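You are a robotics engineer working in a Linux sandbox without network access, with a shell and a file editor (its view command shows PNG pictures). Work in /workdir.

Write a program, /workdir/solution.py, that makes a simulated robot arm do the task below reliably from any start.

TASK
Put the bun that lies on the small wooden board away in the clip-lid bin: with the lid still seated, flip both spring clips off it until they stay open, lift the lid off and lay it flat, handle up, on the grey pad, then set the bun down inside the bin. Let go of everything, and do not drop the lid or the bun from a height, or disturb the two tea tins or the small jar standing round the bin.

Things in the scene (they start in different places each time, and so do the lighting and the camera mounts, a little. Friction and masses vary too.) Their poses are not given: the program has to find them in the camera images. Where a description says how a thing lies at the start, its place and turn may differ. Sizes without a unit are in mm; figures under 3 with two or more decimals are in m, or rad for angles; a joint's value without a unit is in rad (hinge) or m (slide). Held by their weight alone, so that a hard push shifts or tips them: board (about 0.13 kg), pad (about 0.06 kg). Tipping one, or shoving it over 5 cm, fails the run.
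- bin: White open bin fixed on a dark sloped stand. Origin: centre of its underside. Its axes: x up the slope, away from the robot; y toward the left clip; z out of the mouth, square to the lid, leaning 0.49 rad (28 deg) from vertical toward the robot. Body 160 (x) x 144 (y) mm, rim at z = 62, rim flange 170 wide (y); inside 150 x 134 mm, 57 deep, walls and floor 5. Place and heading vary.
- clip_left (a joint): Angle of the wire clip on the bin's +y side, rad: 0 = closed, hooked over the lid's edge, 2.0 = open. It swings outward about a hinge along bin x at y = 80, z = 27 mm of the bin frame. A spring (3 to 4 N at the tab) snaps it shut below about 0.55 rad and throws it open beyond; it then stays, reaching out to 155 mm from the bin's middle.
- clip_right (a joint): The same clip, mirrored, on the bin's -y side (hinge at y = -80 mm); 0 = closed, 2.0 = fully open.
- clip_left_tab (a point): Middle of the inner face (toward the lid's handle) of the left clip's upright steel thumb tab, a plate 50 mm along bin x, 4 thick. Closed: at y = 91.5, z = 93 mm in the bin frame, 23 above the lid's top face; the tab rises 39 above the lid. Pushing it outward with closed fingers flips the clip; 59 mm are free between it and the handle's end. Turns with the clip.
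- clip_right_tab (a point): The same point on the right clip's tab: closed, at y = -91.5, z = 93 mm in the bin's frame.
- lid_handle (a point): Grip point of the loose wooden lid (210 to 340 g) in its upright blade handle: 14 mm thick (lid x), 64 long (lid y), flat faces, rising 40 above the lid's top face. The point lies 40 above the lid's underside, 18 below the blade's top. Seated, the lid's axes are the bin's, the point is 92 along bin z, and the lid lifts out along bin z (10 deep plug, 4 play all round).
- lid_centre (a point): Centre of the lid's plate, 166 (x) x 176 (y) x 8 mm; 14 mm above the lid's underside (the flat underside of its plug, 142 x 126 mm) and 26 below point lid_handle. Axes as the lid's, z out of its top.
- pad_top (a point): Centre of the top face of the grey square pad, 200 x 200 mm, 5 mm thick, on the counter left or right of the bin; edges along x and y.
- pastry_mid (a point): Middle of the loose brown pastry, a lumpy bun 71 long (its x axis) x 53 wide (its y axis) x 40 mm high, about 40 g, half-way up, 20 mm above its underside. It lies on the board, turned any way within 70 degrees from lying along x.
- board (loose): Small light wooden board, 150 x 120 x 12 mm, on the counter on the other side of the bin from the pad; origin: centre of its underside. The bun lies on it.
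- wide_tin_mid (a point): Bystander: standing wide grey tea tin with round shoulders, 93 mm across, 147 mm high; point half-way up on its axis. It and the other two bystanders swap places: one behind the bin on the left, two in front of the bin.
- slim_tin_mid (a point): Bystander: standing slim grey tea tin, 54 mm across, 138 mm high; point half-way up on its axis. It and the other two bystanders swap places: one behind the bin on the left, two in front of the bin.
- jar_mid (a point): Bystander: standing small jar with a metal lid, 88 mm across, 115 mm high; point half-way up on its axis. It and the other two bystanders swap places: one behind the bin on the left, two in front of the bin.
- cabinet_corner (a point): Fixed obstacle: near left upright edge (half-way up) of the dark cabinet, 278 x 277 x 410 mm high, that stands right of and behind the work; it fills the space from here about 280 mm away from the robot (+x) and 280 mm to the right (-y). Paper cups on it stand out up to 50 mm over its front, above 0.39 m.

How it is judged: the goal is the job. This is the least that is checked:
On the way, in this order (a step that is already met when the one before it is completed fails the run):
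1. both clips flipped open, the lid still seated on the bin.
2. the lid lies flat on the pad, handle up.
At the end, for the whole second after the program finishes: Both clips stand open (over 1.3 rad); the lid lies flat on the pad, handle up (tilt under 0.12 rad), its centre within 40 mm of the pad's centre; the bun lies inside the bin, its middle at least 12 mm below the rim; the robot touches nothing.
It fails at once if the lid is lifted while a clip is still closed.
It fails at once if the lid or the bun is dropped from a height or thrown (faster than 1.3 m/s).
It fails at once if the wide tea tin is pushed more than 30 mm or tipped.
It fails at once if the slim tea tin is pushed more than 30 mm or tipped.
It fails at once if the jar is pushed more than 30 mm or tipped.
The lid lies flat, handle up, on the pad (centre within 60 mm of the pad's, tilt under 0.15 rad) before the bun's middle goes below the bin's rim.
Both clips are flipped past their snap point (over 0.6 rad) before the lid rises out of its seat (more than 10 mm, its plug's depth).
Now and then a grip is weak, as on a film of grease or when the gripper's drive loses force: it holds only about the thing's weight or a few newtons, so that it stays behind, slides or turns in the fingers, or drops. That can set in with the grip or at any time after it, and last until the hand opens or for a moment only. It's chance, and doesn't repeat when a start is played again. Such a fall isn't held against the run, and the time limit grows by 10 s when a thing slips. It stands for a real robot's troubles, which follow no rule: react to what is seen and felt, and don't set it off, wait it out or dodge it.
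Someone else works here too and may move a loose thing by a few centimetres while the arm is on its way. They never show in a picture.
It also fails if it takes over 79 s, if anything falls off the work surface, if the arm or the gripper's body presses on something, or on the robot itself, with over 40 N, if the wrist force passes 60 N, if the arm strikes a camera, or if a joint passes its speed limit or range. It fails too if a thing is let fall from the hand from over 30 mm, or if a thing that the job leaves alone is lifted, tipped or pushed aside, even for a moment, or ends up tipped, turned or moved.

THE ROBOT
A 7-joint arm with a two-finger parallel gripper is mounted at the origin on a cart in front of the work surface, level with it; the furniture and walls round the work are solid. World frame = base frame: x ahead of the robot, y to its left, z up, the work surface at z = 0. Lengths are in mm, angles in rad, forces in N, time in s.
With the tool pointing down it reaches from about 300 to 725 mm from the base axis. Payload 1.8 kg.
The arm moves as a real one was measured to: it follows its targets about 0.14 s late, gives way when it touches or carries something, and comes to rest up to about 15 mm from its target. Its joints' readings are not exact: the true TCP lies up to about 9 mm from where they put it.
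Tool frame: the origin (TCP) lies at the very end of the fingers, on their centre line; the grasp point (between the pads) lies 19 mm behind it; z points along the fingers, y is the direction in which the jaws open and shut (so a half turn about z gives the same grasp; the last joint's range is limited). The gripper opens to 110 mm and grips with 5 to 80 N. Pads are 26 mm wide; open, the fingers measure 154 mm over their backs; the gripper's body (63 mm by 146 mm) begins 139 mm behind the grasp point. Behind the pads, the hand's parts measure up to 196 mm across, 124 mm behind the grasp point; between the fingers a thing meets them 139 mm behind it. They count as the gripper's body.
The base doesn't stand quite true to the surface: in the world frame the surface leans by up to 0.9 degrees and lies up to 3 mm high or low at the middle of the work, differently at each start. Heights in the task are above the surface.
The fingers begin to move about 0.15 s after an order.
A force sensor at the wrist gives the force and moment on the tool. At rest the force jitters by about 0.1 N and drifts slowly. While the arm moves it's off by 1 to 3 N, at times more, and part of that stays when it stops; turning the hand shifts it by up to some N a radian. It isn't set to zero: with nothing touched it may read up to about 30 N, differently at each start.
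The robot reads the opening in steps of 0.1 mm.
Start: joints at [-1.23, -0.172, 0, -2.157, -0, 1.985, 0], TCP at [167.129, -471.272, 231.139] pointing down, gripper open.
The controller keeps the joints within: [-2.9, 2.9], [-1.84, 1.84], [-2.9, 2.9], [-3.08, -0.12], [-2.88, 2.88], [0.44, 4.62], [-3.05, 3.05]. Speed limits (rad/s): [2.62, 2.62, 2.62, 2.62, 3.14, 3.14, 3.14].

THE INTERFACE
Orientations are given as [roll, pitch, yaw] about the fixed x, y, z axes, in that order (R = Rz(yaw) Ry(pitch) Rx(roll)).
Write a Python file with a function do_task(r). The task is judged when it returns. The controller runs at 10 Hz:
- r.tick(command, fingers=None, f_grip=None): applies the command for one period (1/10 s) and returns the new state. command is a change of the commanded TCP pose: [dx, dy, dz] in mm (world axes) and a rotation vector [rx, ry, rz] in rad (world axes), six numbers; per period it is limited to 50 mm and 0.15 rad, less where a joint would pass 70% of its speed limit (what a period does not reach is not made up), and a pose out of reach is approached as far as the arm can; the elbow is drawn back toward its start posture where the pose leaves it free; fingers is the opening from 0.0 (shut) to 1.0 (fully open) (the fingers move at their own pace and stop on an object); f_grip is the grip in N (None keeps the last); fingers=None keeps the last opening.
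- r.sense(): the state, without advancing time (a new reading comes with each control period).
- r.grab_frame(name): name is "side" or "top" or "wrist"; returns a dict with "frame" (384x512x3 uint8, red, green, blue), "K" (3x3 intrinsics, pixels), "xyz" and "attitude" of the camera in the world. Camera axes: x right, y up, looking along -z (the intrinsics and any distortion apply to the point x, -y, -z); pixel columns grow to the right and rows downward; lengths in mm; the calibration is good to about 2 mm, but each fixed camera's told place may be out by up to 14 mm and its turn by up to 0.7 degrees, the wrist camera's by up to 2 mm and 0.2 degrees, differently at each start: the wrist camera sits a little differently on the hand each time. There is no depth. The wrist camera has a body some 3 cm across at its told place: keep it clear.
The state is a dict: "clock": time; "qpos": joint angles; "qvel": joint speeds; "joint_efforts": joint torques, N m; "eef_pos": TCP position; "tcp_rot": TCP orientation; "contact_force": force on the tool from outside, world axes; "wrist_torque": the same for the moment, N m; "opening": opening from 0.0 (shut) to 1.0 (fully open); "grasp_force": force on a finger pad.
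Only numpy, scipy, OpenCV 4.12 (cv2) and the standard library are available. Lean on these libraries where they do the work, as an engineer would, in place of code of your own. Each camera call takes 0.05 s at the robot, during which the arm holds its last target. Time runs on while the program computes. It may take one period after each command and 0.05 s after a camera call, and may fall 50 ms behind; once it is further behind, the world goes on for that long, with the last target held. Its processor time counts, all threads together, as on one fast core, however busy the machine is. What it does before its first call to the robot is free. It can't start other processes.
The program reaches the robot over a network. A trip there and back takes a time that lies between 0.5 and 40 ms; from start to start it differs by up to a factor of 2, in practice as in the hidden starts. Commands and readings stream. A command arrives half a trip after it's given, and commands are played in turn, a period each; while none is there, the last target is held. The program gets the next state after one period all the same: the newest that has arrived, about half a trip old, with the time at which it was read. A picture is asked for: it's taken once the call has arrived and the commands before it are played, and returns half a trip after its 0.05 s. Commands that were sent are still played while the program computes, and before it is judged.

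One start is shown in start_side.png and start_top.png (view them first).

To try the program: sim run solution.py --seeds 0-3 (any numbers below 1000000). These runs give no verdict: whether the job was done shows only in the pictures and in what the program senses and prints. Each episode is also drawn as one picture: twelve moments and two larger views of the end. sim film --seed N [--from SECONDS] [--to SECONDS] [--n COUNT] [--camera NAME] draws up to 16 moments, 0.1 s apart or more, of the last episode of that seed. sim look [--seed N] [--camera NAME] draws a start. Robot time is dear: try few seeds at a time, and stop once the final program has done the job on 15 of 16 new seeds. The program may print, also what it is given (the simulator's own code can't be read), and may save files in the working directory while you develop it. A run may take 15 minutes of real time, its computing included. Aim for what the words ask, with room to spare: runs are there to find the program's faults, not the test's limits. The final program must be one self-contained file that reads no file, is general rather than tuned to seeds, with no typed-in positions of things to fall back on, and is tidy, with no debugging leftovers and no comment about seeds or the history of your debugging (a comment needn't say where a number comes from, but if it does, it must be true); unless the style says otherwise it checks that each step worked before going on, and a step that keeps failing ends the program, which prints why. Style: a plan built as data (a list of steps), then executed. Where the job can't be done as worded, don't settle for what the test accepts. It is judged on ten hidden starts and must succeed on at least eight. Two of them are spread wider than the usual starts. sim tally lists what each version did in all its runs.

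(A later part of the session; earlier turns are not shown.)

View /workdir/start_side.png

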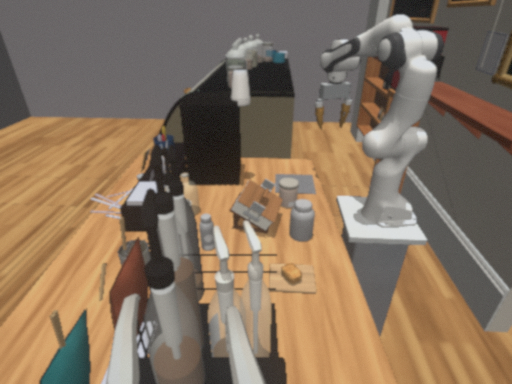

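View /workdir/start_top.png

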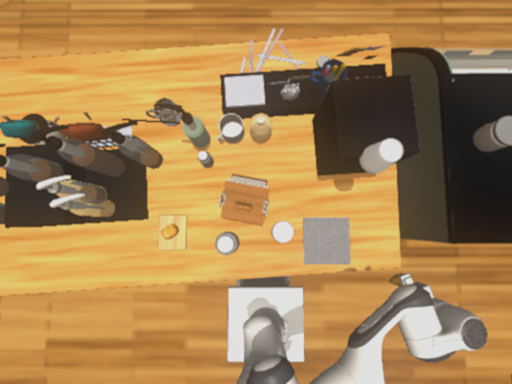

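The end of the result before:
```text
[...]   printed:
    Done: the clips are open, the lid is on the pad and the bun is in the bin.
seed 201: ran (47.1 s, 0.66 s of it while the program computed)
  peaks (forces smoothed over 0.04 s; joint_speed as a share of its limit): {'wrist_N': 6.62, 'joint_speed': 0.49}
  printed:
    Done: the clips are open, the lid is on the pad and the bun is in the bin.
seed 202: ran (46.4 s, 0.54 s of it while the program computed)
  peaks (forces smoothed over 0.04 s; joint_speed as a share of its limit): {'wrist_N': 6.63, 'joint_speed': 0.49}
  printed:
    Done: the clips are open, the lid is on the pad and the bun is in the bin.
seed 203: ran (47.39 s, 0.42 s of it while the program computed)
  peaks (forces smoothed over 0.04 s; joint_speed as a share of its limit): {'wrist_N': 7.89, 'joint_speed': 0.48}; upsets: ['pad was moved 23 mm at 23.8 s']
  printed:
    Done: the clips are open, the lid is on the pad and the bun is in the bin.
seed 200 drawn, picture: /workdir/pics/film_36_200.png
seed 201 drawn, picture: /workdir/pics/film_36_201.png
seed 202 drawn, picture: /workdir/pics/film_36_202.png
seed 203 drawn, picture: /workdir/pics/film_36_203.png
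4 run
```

```bash
cd /workdir && cat > ends.py <<'E'
import sys,glob,cv2,numpy as np,os
rows=[]
for s in sys.argv[1:]:
    f=max(glob.glob(f'pics/film_*_{s}.png'),key=os.path.getmtime)
    im=cv2.imread(f)[675:]
    w=cv2.resize(im[:, :600],(440,330),interpolation=cv2.INTER_AREA)
    t=cv2.resize(im[100:370,730:1090],(440,330),interpolation=cv2.INTER_CUBIC)
    r=np.hstack([w,t]); cv2.putText(r,s,(5,320),0,0.8,(0,255,0),2); rows.append(r)
while len(rows)%2: rows.append(rows[0]*0)
cv2.imwrite('m.png',np.vstack([np.hstack(rows[i:i+2]) for i in range(0,len(rows),2)]))
E
python3 ends.py 200 201 202 203
```

View /workdir/m.png

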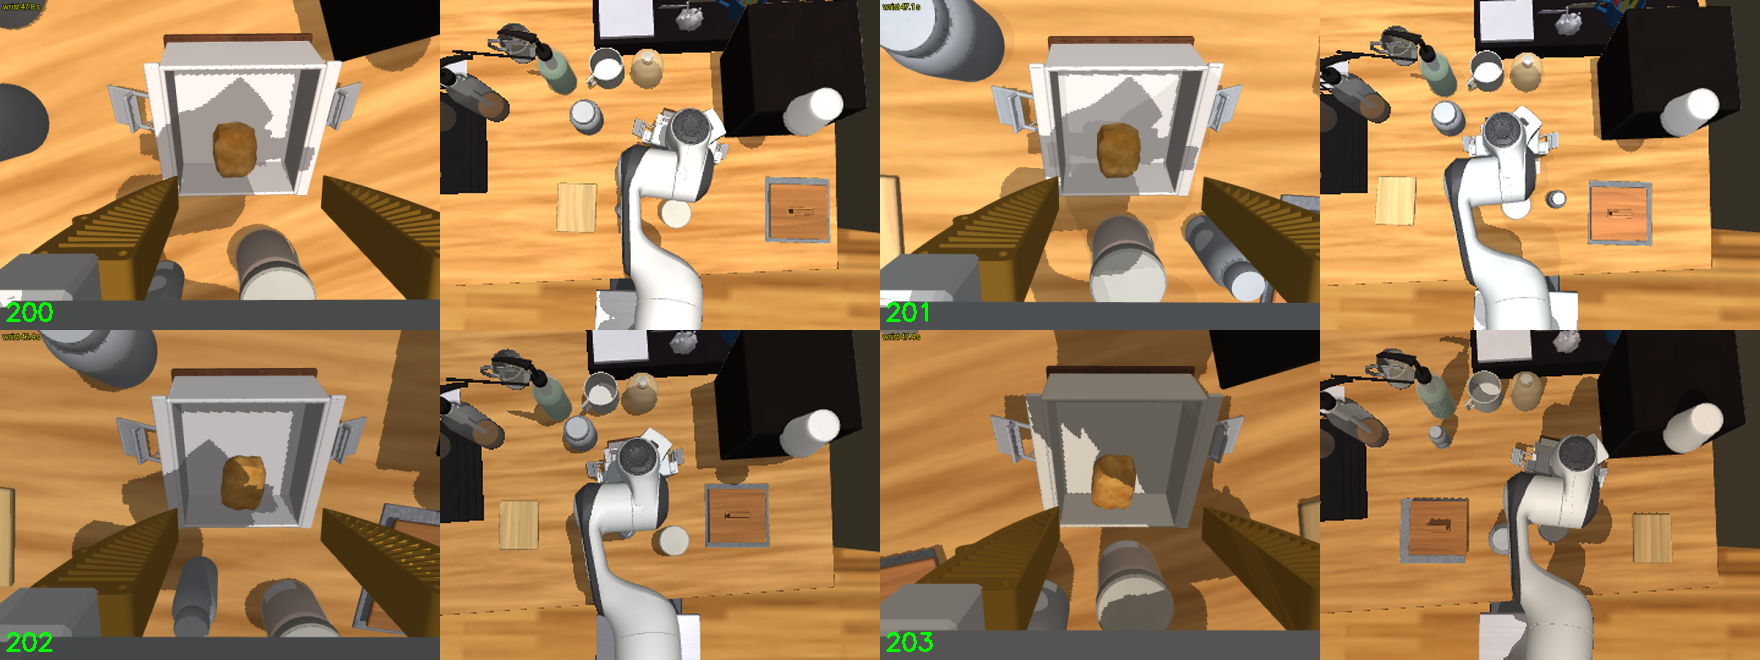

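```bash
cd /workdir && sim run solution.py --seeds 204-207 && python3 ends.py 204 205 206 207
```

View /workdir/m.png

```text
seed 204: ran (49.7 s, 0.36 s of it while the program computed)
  peaks (forces smoothed over 0.04 s; joint_speed as a share of its limit): {'wrist_N': 6.37, 'joint_speed': 0.69}
  printed:
    Done: the clips are open, the lid is on the pad and the bun is in the bin.
seed 205: ran (47.64 s, 0.56 s of it while the program computed)
  peaks (forces smoothed over 0.04 s; joint_speed as a share of its limit): {'wrist_N': 9.52, 'joint_speed': 0.52}; upsets: ['pad was moved 21 mm at 21.9 s']
  printed:
    Done: the clips are open, the lid is on the pad and the bun is in the bin.
seed 206: ran (46.66 s, 0.43 s of it while the program computed)
  peaks (forces smoothed over 0.04 s; joint_speed as a share of its limit): {'wrist_N': 6.29, 'joint_speed': 0.69}; upsets: ['pad was moved 22 mm at 23.2 s']
  printed:
    Done: the clips are open, the lid is on the pad and the bun is in the bin.
seed 207: ran (49.12 s, 0.59 s of it while the program computed)
  peaks (forces smoothed over 0.04 s; joint_speed as a share of its limit): {'wrist_N': 5.13, 'joint_speed': 0.52}; upsets: ['pad was moved 16 mm at 7.8 s']
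  printed:
    Done: the clips are open, the lid is on the pad and the bun is in the bin.
seed 204 drawn, picture: /workdir/pics/film_40_204.png
seed 205 drawn, picture: /workdir/pics/film_40_205.png
seed 206 drawn, picture: /workdir/pics/film_40_206.png
seed 207 drawn, picture: /workdir/pics/film_40_207.png
4 run
```

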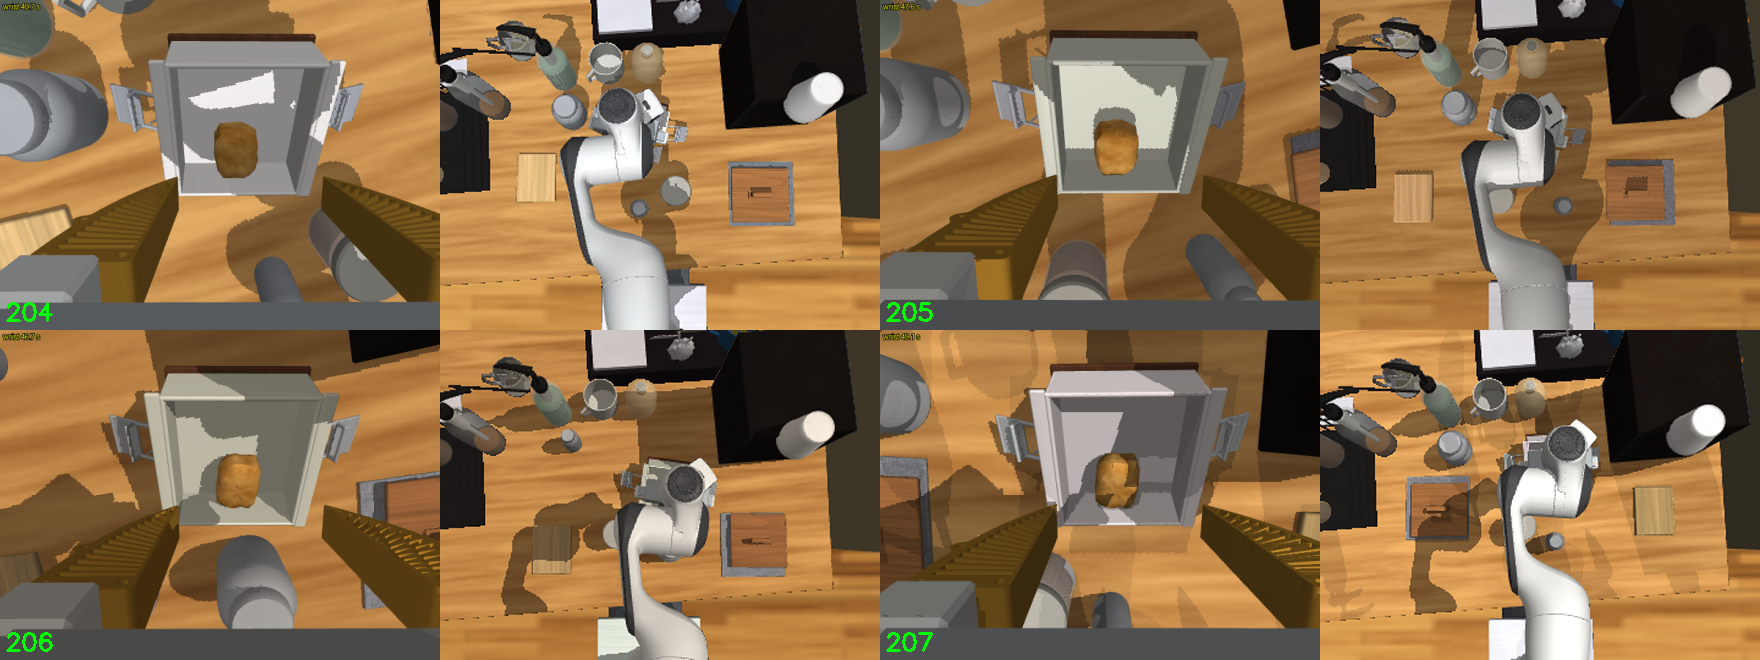

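```bash
cd /workdir && sim run solution.py --seeds 208-211 && python3 ends.py 208 209 210 211
```

View /workdir/m.png

```text
seed 208: ran (48.14 s, 0.63 s of it while the program computed)
  peaks (forces smoothed over 0.04 s; joint_speed as a share of its limit): {'wrist_N': 10.34, 'joint_speed': 0.46}
  printed:
    Done: the clips are open, the lid is on the pad and the bun is in the bin.
seed 209: ran (48.67 s, 0.44 s of it while the program computed)
  peaks (forces smoothed over 0.04 s; joint_speed as a share of its limit): {'wrist_N': 7.83, 'joint_speed': 0.5}
  printed:
    Done: the clips are open, the lid is on the pad and the bun is in the bin.
seed 210: ran (58.53 s, 0.82 s of it while the program computed)
  peaks (forces smoothed over 0.04 s; joint_speed as a share of its limit): {'wrist_N': 5.92, 'joint_speed': 0.49}; upsets: ['pad was moved 23 mm at 22.5 s']
  printed:
    28.4 s: could not check the lid: it does not lie flat in the middle of the pad
    Done: the clips are open, the lid is on the pad and the bun is in the bin.
seed 211: ran (48.37 s, 0.64 s of it while the program computed)
  peaks (forces smoothed over 0.04 s; joint_speed as a share of its limit): {'wrist_N': 6.59, 'joint_speed': 0.5}; upsets: ['pad was moved 22 mm at 22.1 s']
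  printed:
    Done: the clips are open, the lid is on the pad and the bun is in the bin.
seed 208 drawn, picture: /workdir/pics/film_44_208.png
seed 209 drawn, picture: /workdir/pics/film_44_209.png
seed 210 drawn, picture: /workdir/pics/film_44_210.png
seed 211 drawn, picture: /workdir/pics/film_44_211.png
4 run
```

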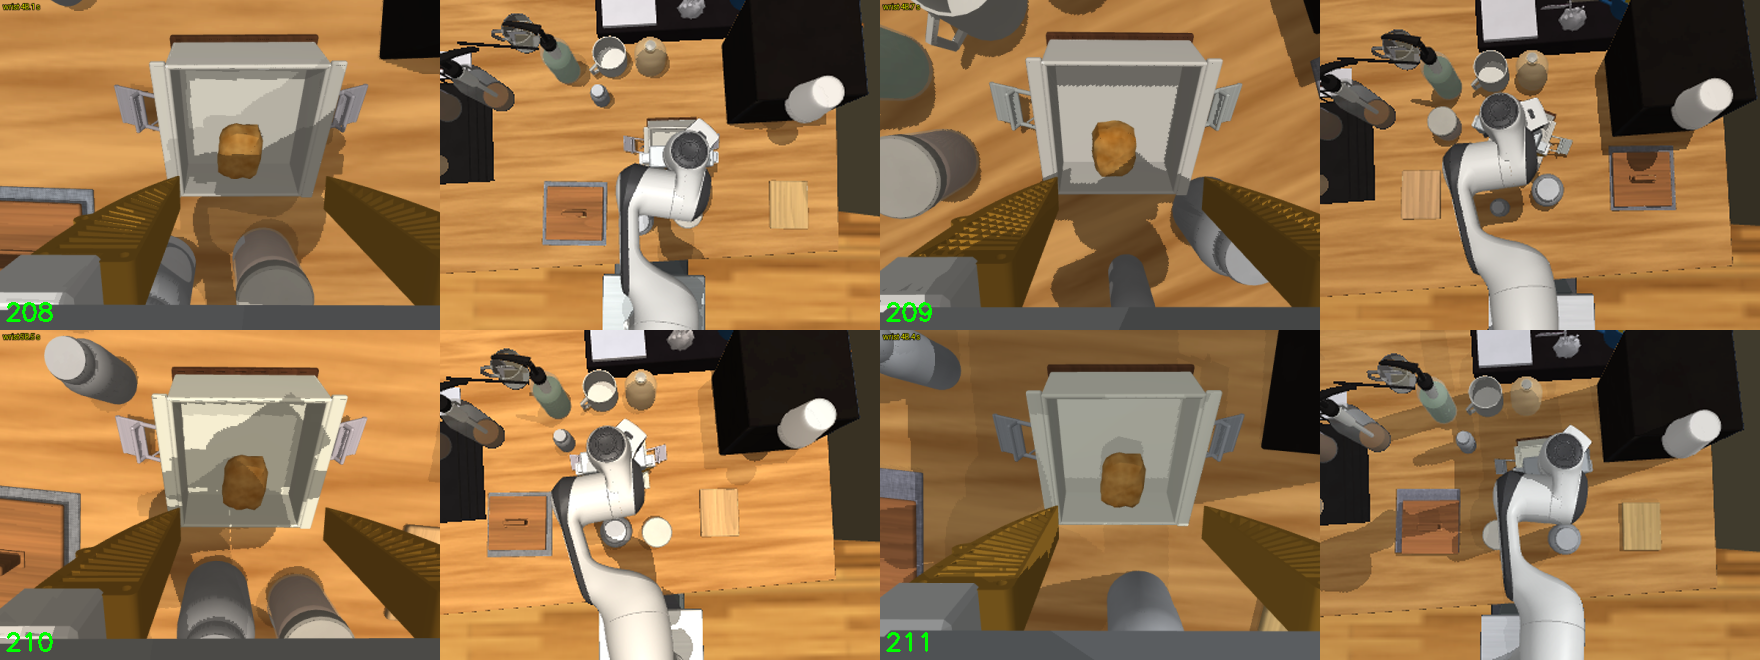

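```bash
cd /workdir && sim run solution.py --seeds 212-215 && python3 ends.py 212 213 214 215; sim tally | tail -4
```

View /workdir/m.png

```text
seed 212: ran (48.45 s, 0.54 s of it while the program computed)
  peaks (forces smoothed over 0.04 s; joint_speed as a share of its limit): {'wrist_N': 8.29, 'joint_speed': 0.58}
  printed:
    Done: the clips are open, the lid is on the pad and the bun is in the bin.
seed 213: ran (48.53 s, 0.5 s of it while the program computed)
  peaks (forces smoothed over 0.04 s; joint_speed as a share of its limit): {'wrist_N': 7.98, 'joint_speed': 0.49}
  printed:
    Done: the clips are open, the lid is on the pad and the bun is in the bin.
seed 214: ran (53.93 s, 0.62 s of it while the program computed)
  peaks (forces smoothed over 0.04 s; joint_speed as a share of its limit): {'wrist_N': 19.41, 'joint_speed': 0.69}; upsets: ['pad was moved 24 mm at 28.2 s']
  printed:
    20.7 s: could not lift the lid: the grip is weak
    Done: the clips are open, the lid is on the pad and the bun is in the bin.
seed 215: ran (47.33 s, 0.6 s of it while the program computed)
  peaks (forces smoothed over 0.04 s; joint_speed as a share of its limit): {'wrist_N': 6.89, 'joint_speed': 0.64}; upsets: ['pad was moved 25 mm at 21.2 s']
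  printed:
    Done: the clips are open, the lid is on the pad and the bun is in the bin.
seed 212 drawn, picture: /workdir/pics/film_48_212.png
seed 213 drawn, picture: /workdir/pics/film_48_213.png
seed 214 drawn, picture: /workdir/pics/film_48_214.png
seed 215 drawn, picture: /workdir/pics/film_48_215.png
4 run
version 15, inj_102.py: 1 runs, on seeds 102; peak wrist force 5 N, highest fall 29 mm, largest shift of a thing to be left alone 0 mm
version 16, dev.py: 1 runs, on seeds 128; peak wrist force 11 N, highest fall 1 mm, largest shift of a thing to be left alone 0 mm
version 17, inj_101.py: 1 runs, on seeds 101; peak wrist force 10 N, highest fall 80 mm, largest shift of a thing to be left alone 0 mm
version 18, solution.py as it stands: 16 runs, on seeds 200-215; peak wrist force 19 N, highest fall 1 mm, largest shift of a thing to be left alone 20 mm
```

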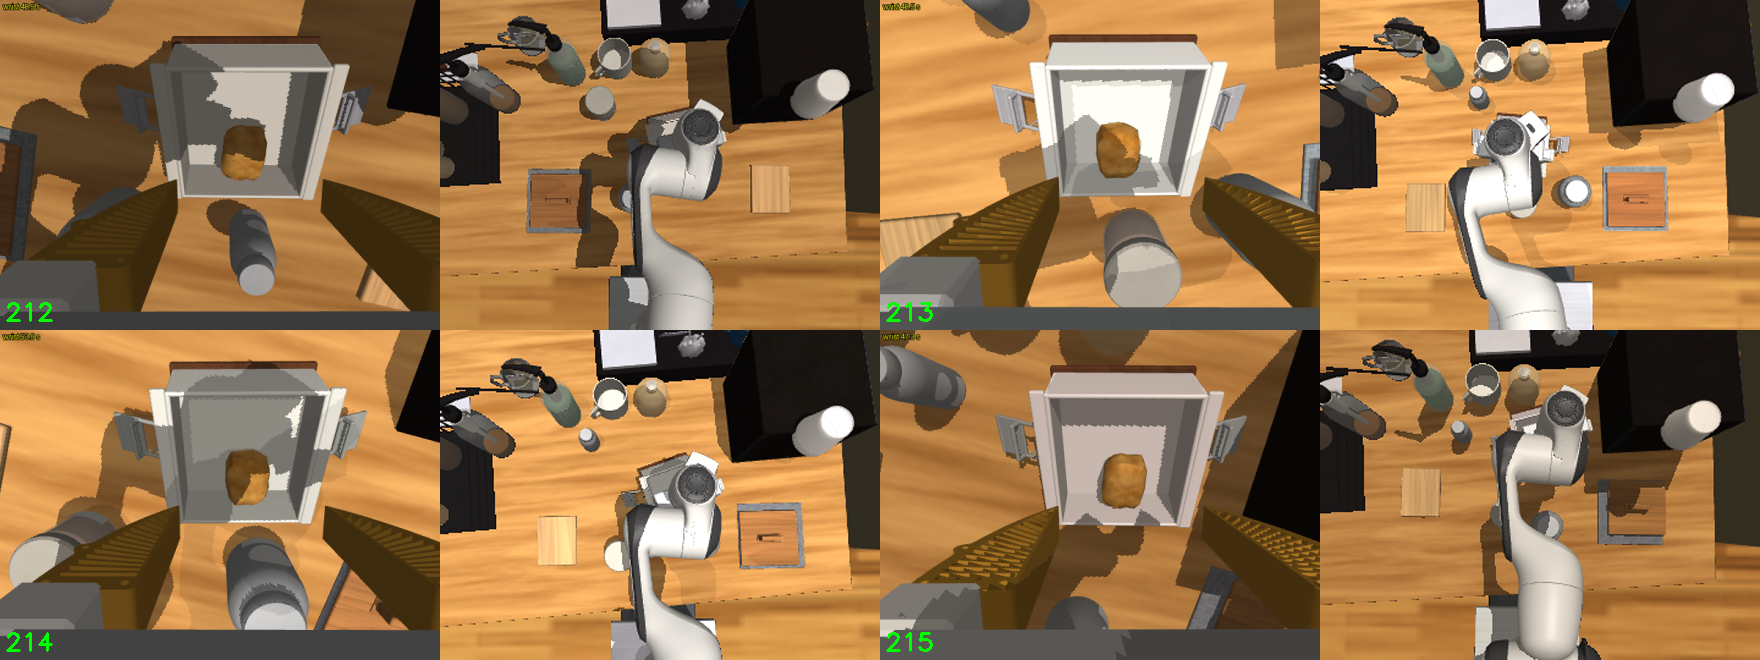

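```bash
cd /workdir && sim film --seed 204 --from 3 --to 11 --n 12 --camera top; sim film --seed 204 --from 3 --to 11 --n 12 --camera wrist; ls -t pics | head -3
```

```text
picture: /workdir/pics/part_2_204.png
picture: /workdir/pics/part_3_204.png
part_3_204.png
part_2_204.png
film_48_215.png
```

View /workdir/pics/part_2_204.png

View /workdir/pics/part_3_204.png

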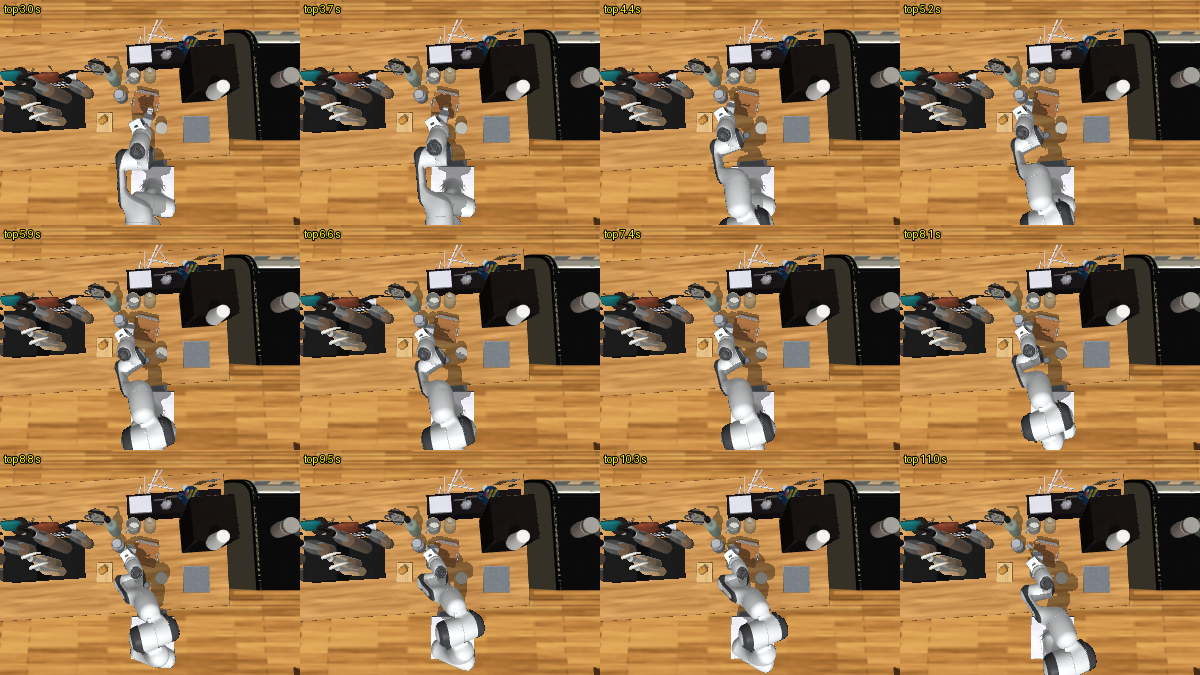

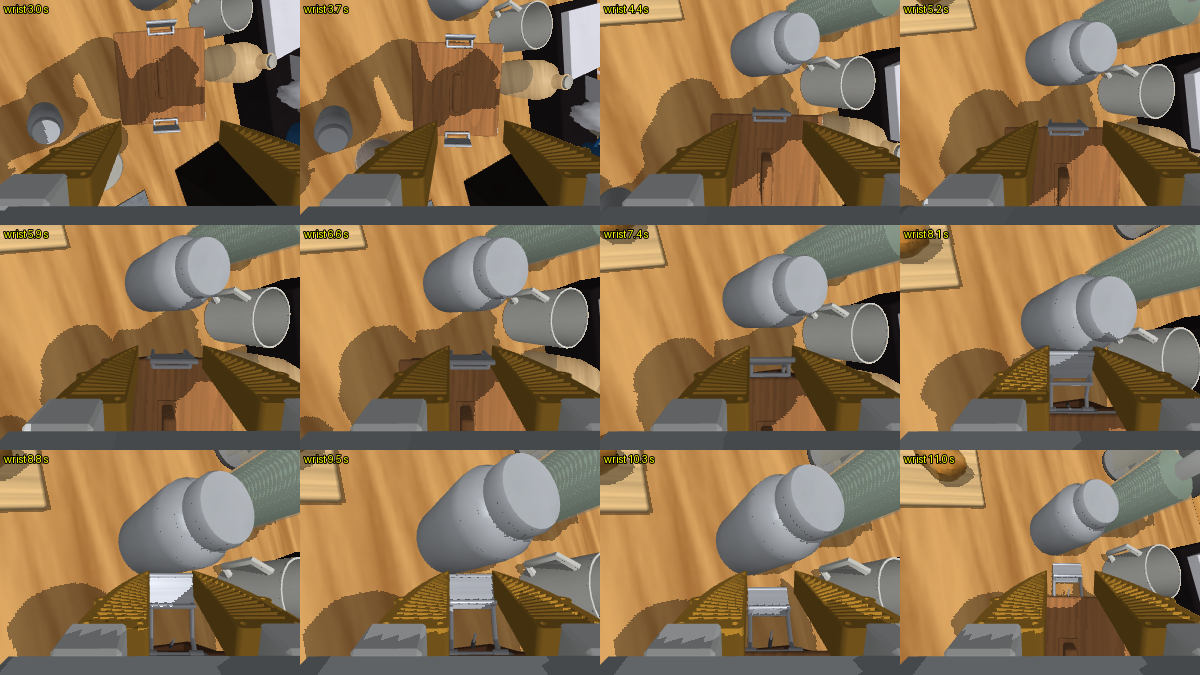

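```bash
cd /workdir && for s in $(seq 200 215); do sim look --seed $s --camera top >/dev/null; done; ls -t pics | head -2; python3 - <<'E'
import cv2,glob,os,numpy as np
T=[]
for s in range(200,216):
    a=cv2.imread(max(glob.glob(f'pics/look*_{s}.png'),key=os.path.getmtime))
    b=cv2.imread(max(glob.glob(f'pics/film_*_{s}.png'),key=os.path.getmtime))[675:,600:]
    a=cv2.resize(a,(600,450),interpolation=cv2.INTER_AREA if a.shape[1]>600 else cv2.INTER_LINEAR)
    ga,gb=a[...,0],b[...,0]
    m=np.dstack([gb,gb,ga])[140:320,200:420]
    m=cv2.resize(m,None,fx=2,fy=2,interpolation=cv2.INTER_CUBIC); cv2.putText(m,str(s),(5,350),0,0.8,(0,255,0),2); T.append(m)
cv2.imwrite('m.png',np.vstack([np.hstack(T[i:i+4]) for i in range(0,16,4)]))
E
```

View /workdir/m.png

```text
look_156.png
look_155.png
Traceback (most recent call last):
  File "<stdin>", line 4, in <module>
ValueError: max() iterable argument is empty
```

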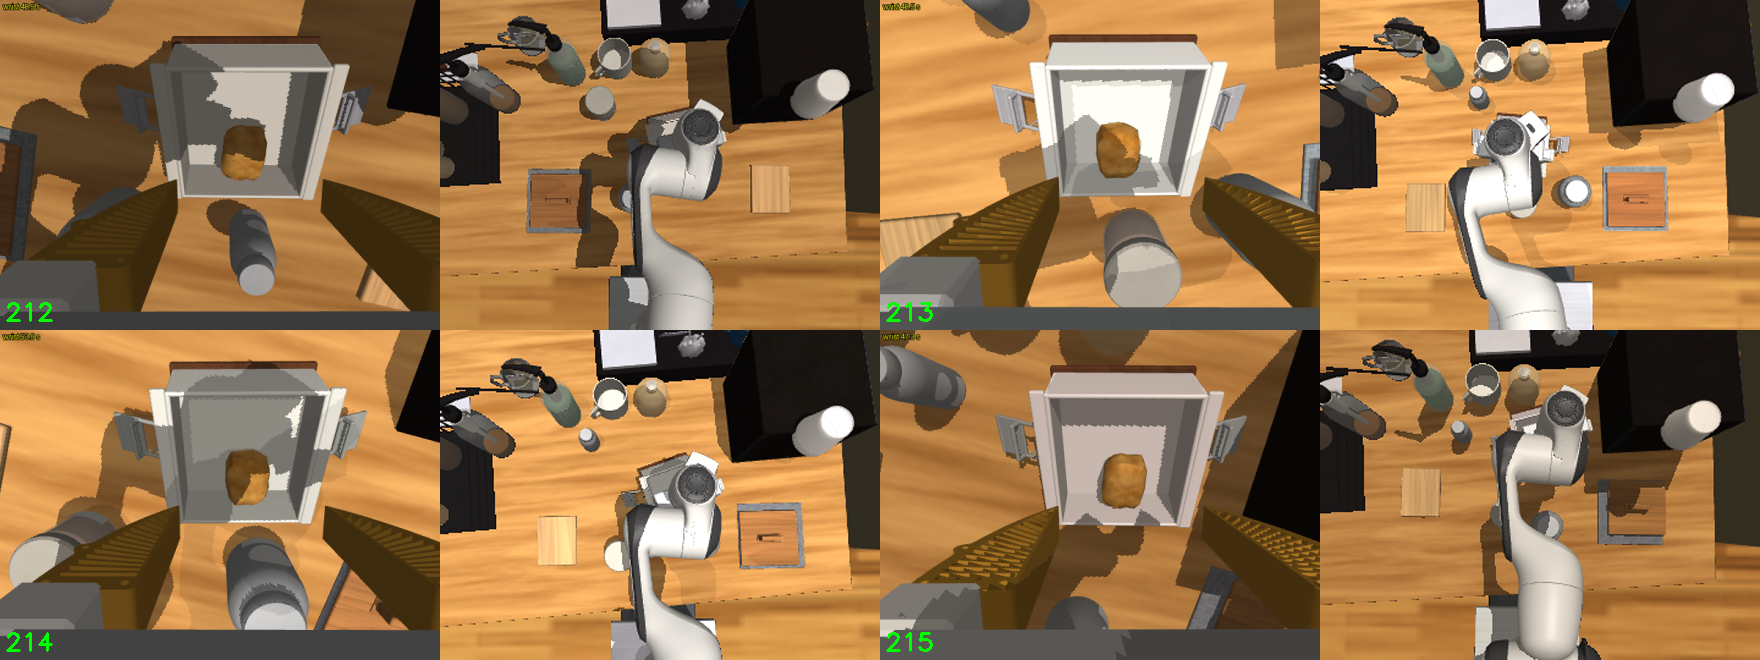

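```bash
cd /workdir && python3 - <<'E'
import cv2,glob,os,numpy as np
T=[]
for s in range(200,216):
    a=cv2.imread(f'pics/look_{s-59}.png')
    b=cv2.imread(max(glob.glob(f'pics/film_*_{s}.png'),key=os.path.getmtime))[675:,600:]
    a=cv2.resize(a,(600,450),interpolation=cv2.INTER_AREA if a.shape[1]>600 else cv2.INTER_LINEAR)
    ga,gb=a[...,0],b[...,0]
    m=np.dstack([gb,gb,ga])[140:320,200:420]
    m=cv2.resize(m,None,fx=2,fy=2,interpolation=cv2.INTER_CUBIC); cv2.putText(m,str(s),(5,350),0,0.8,(0,255,0),2); T.append(m)
cv2.imwrite('m.png',np.vstack([np.hstack(T[i:i+4]) for i in range(0,16,4)]))
E
```

View /workdir/m.png

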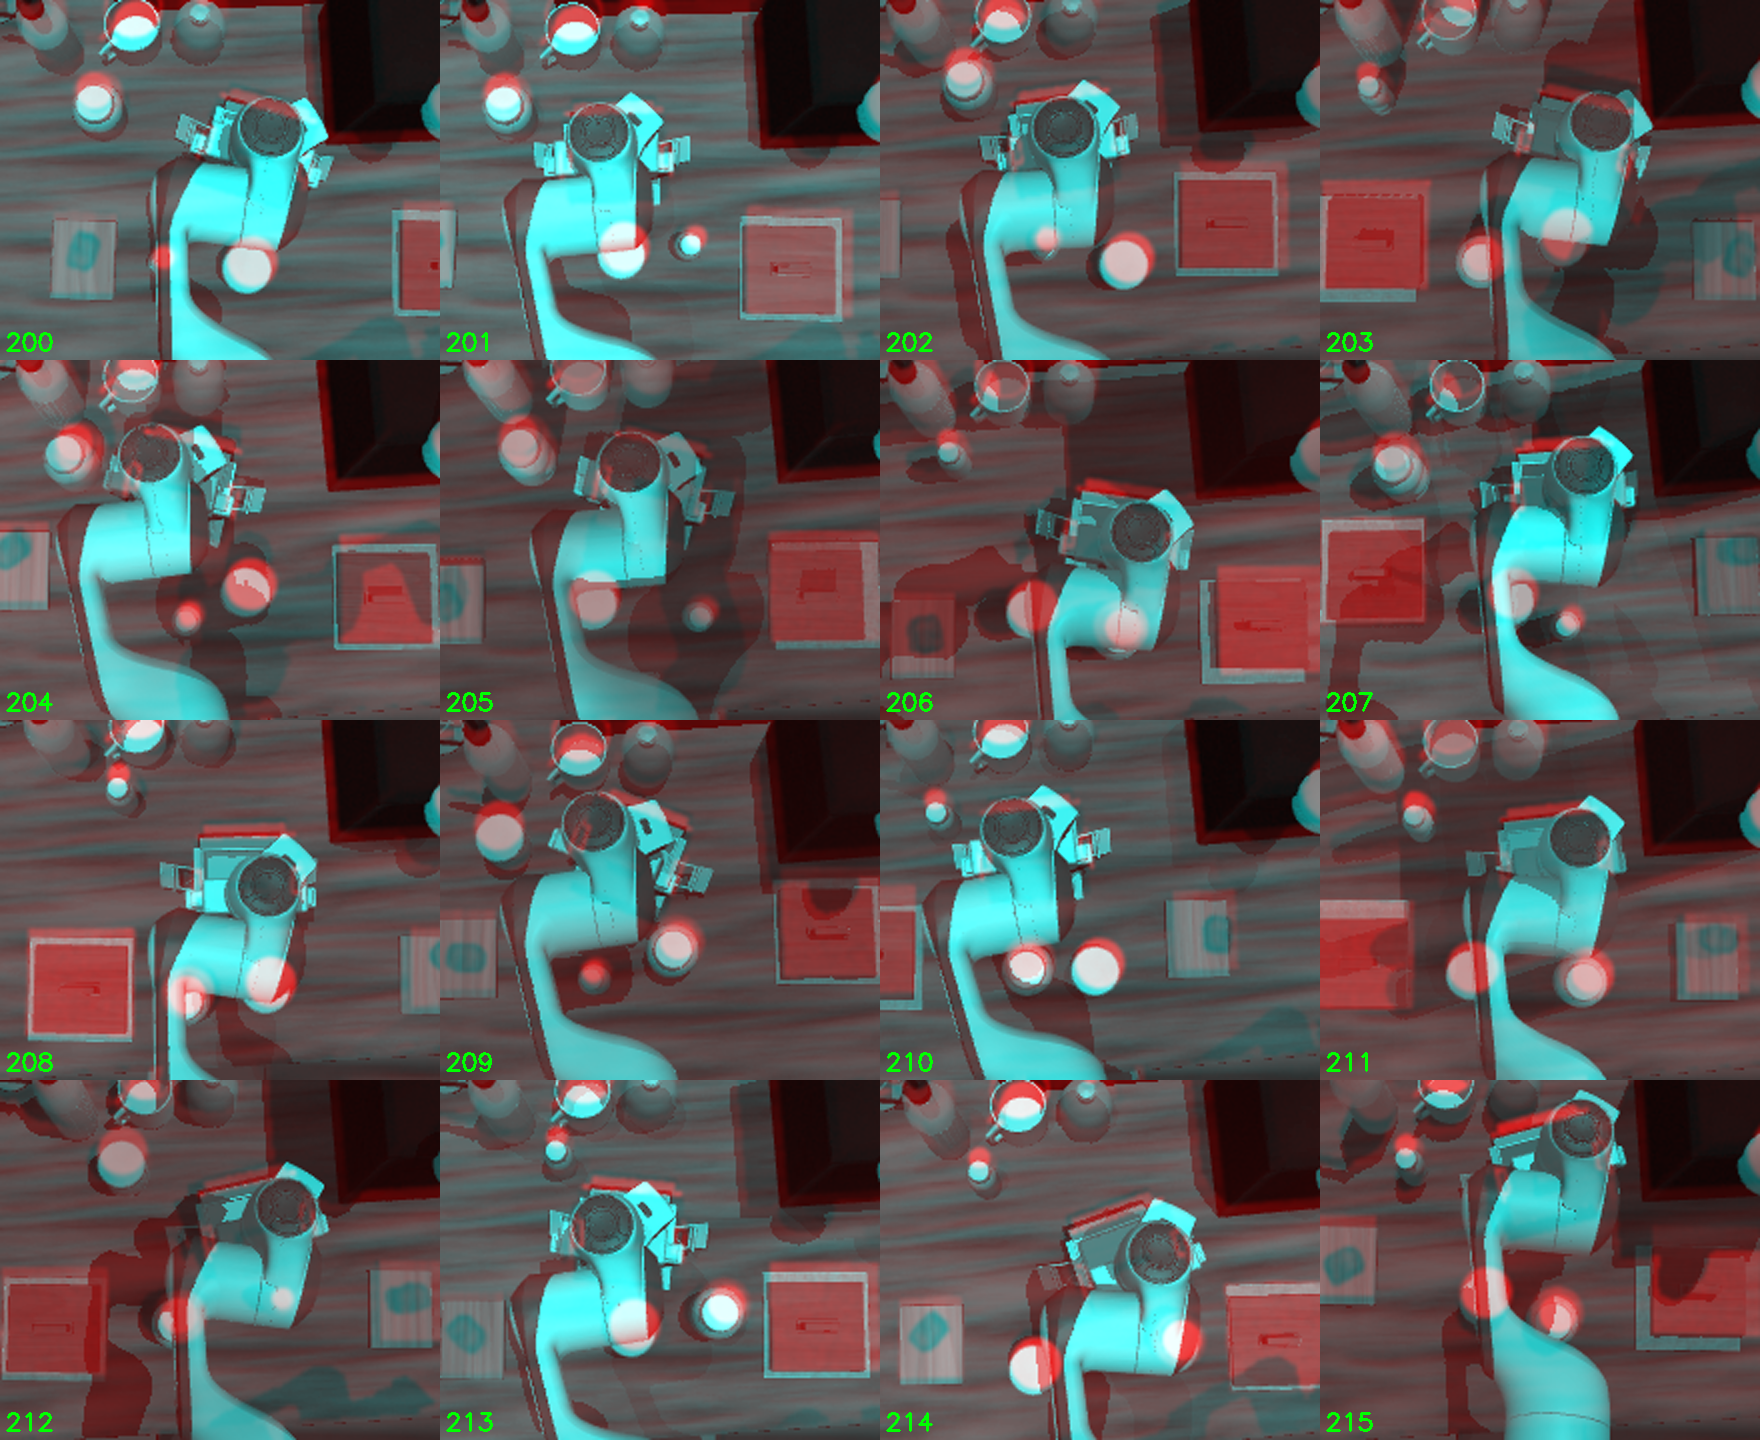

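```bash
cd /workdir && for s in $(seq 200 215); do sim film --seed $s --from 0 --n 2 --camera top; done | tail -1; python3 - <<'E'
import cv2,glob,os,numpy as np
T=[]
for s in range(200,216):
    im=cv2.imread(max(glob.glob(f'pics/part_*_{s}.png'),key=os.path.getmtime))
    if s==200: print(im.shape)
    h=im.shape[0]; w=h*4//3
    a,b=[cv2.resize(im[:,i*w:(i+1)*w],(600,450),interpolation=cv2.INTER_CUBIC) for i in (0,1)]
    ga,gb=a[...,0],b[...,0]
    m=np.dstack([gb,gb,ga])[140:320,200:420]
    m=cv2.resize(m,None,fx=2,fy=2,interpolation=cv2.INTER_CUBIC); cv2.putText(m,str(s),(5,350),0,0.8,(0,255,0),2); T.append(m)
cv2.imwrite('m.png',np.vstack([np.hstack(T[i:i+4]) for i in range(0,16,4)]))
E
```

View /workdir/m.png

```text
picture: /workdir/pics/part_19_215.png
(450, 1200, 3)
```

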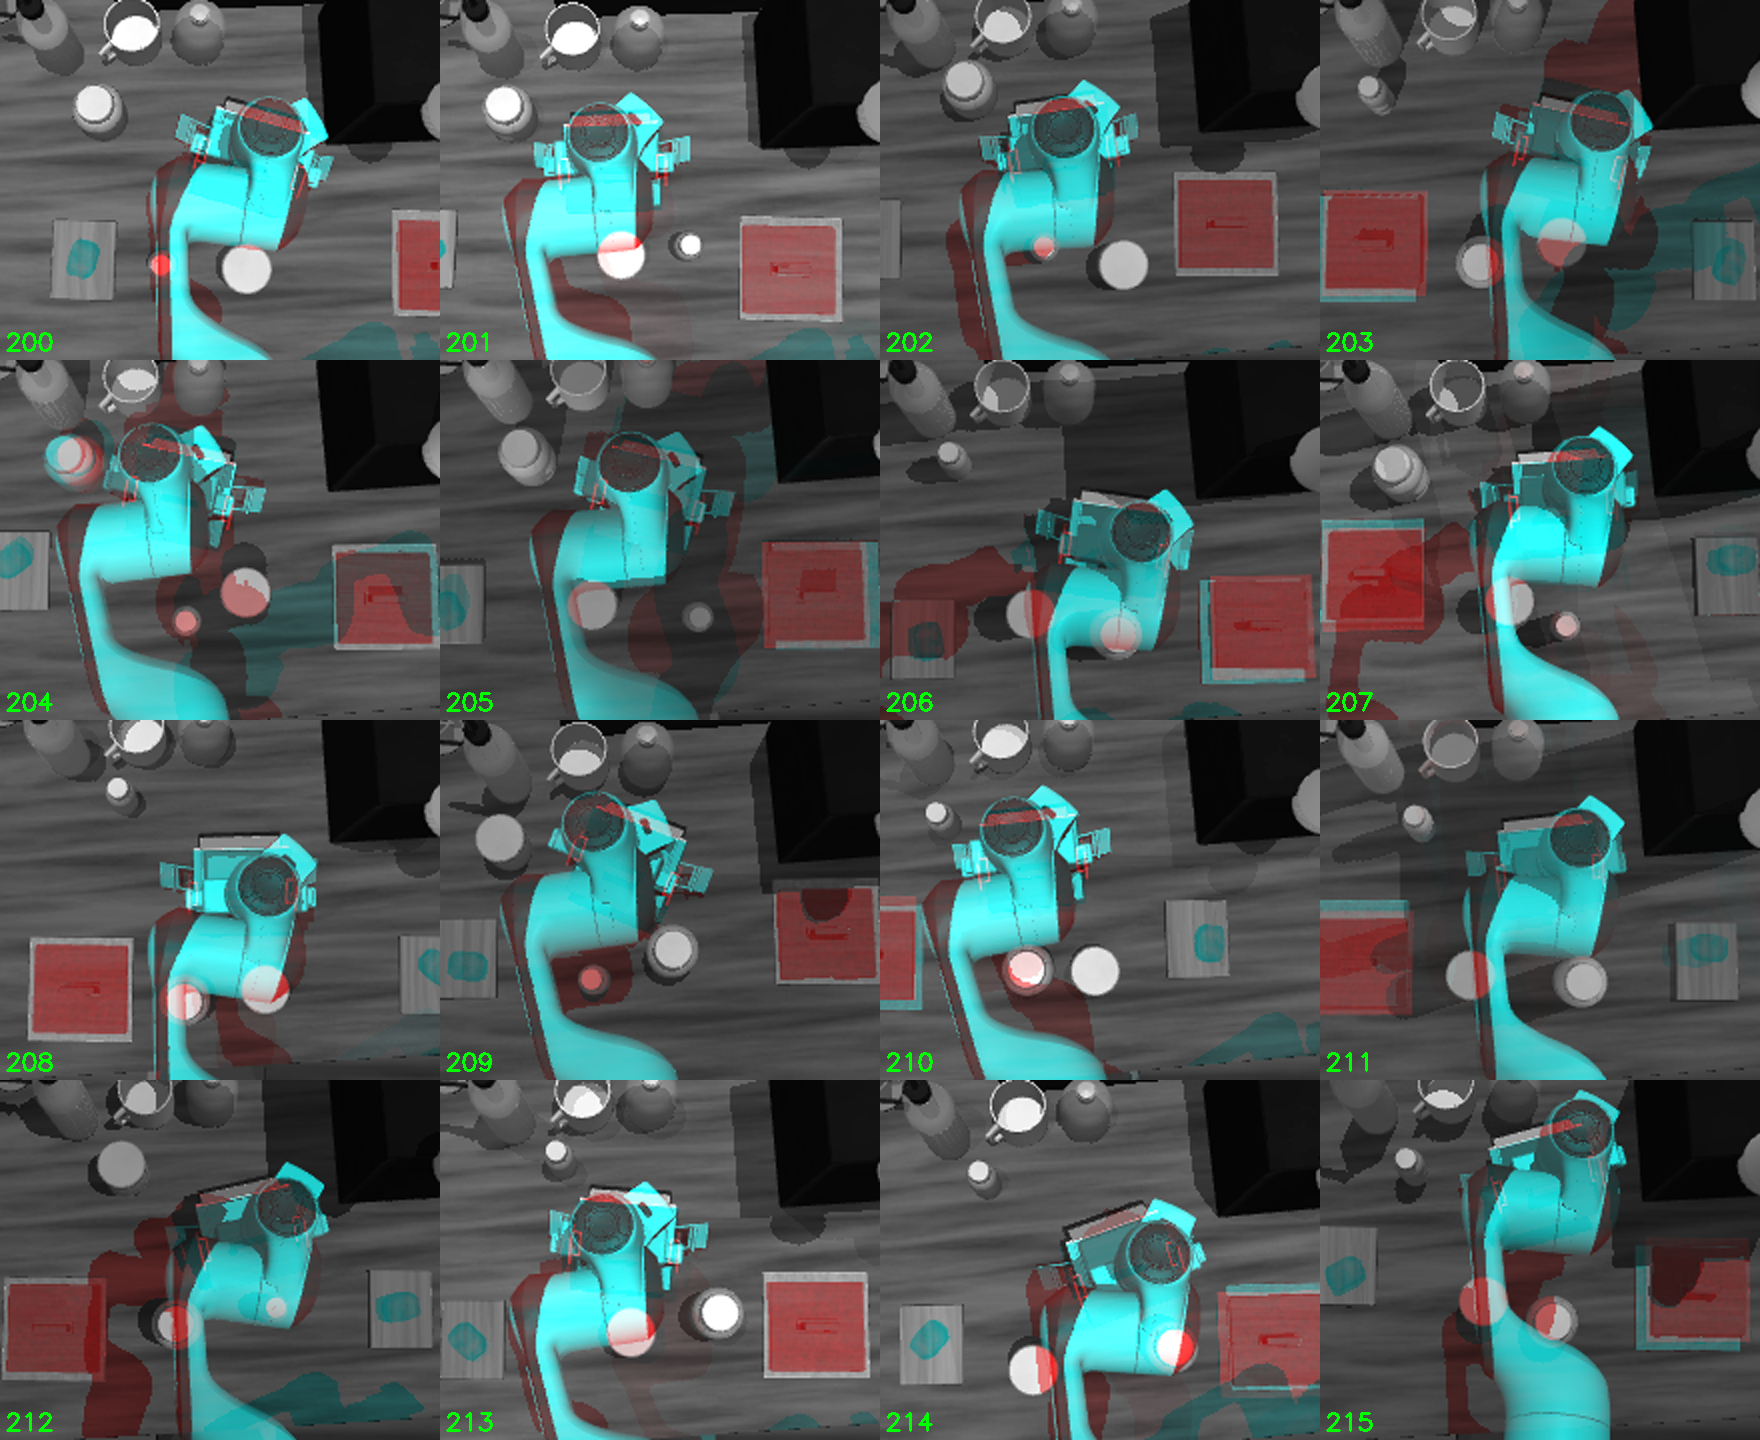

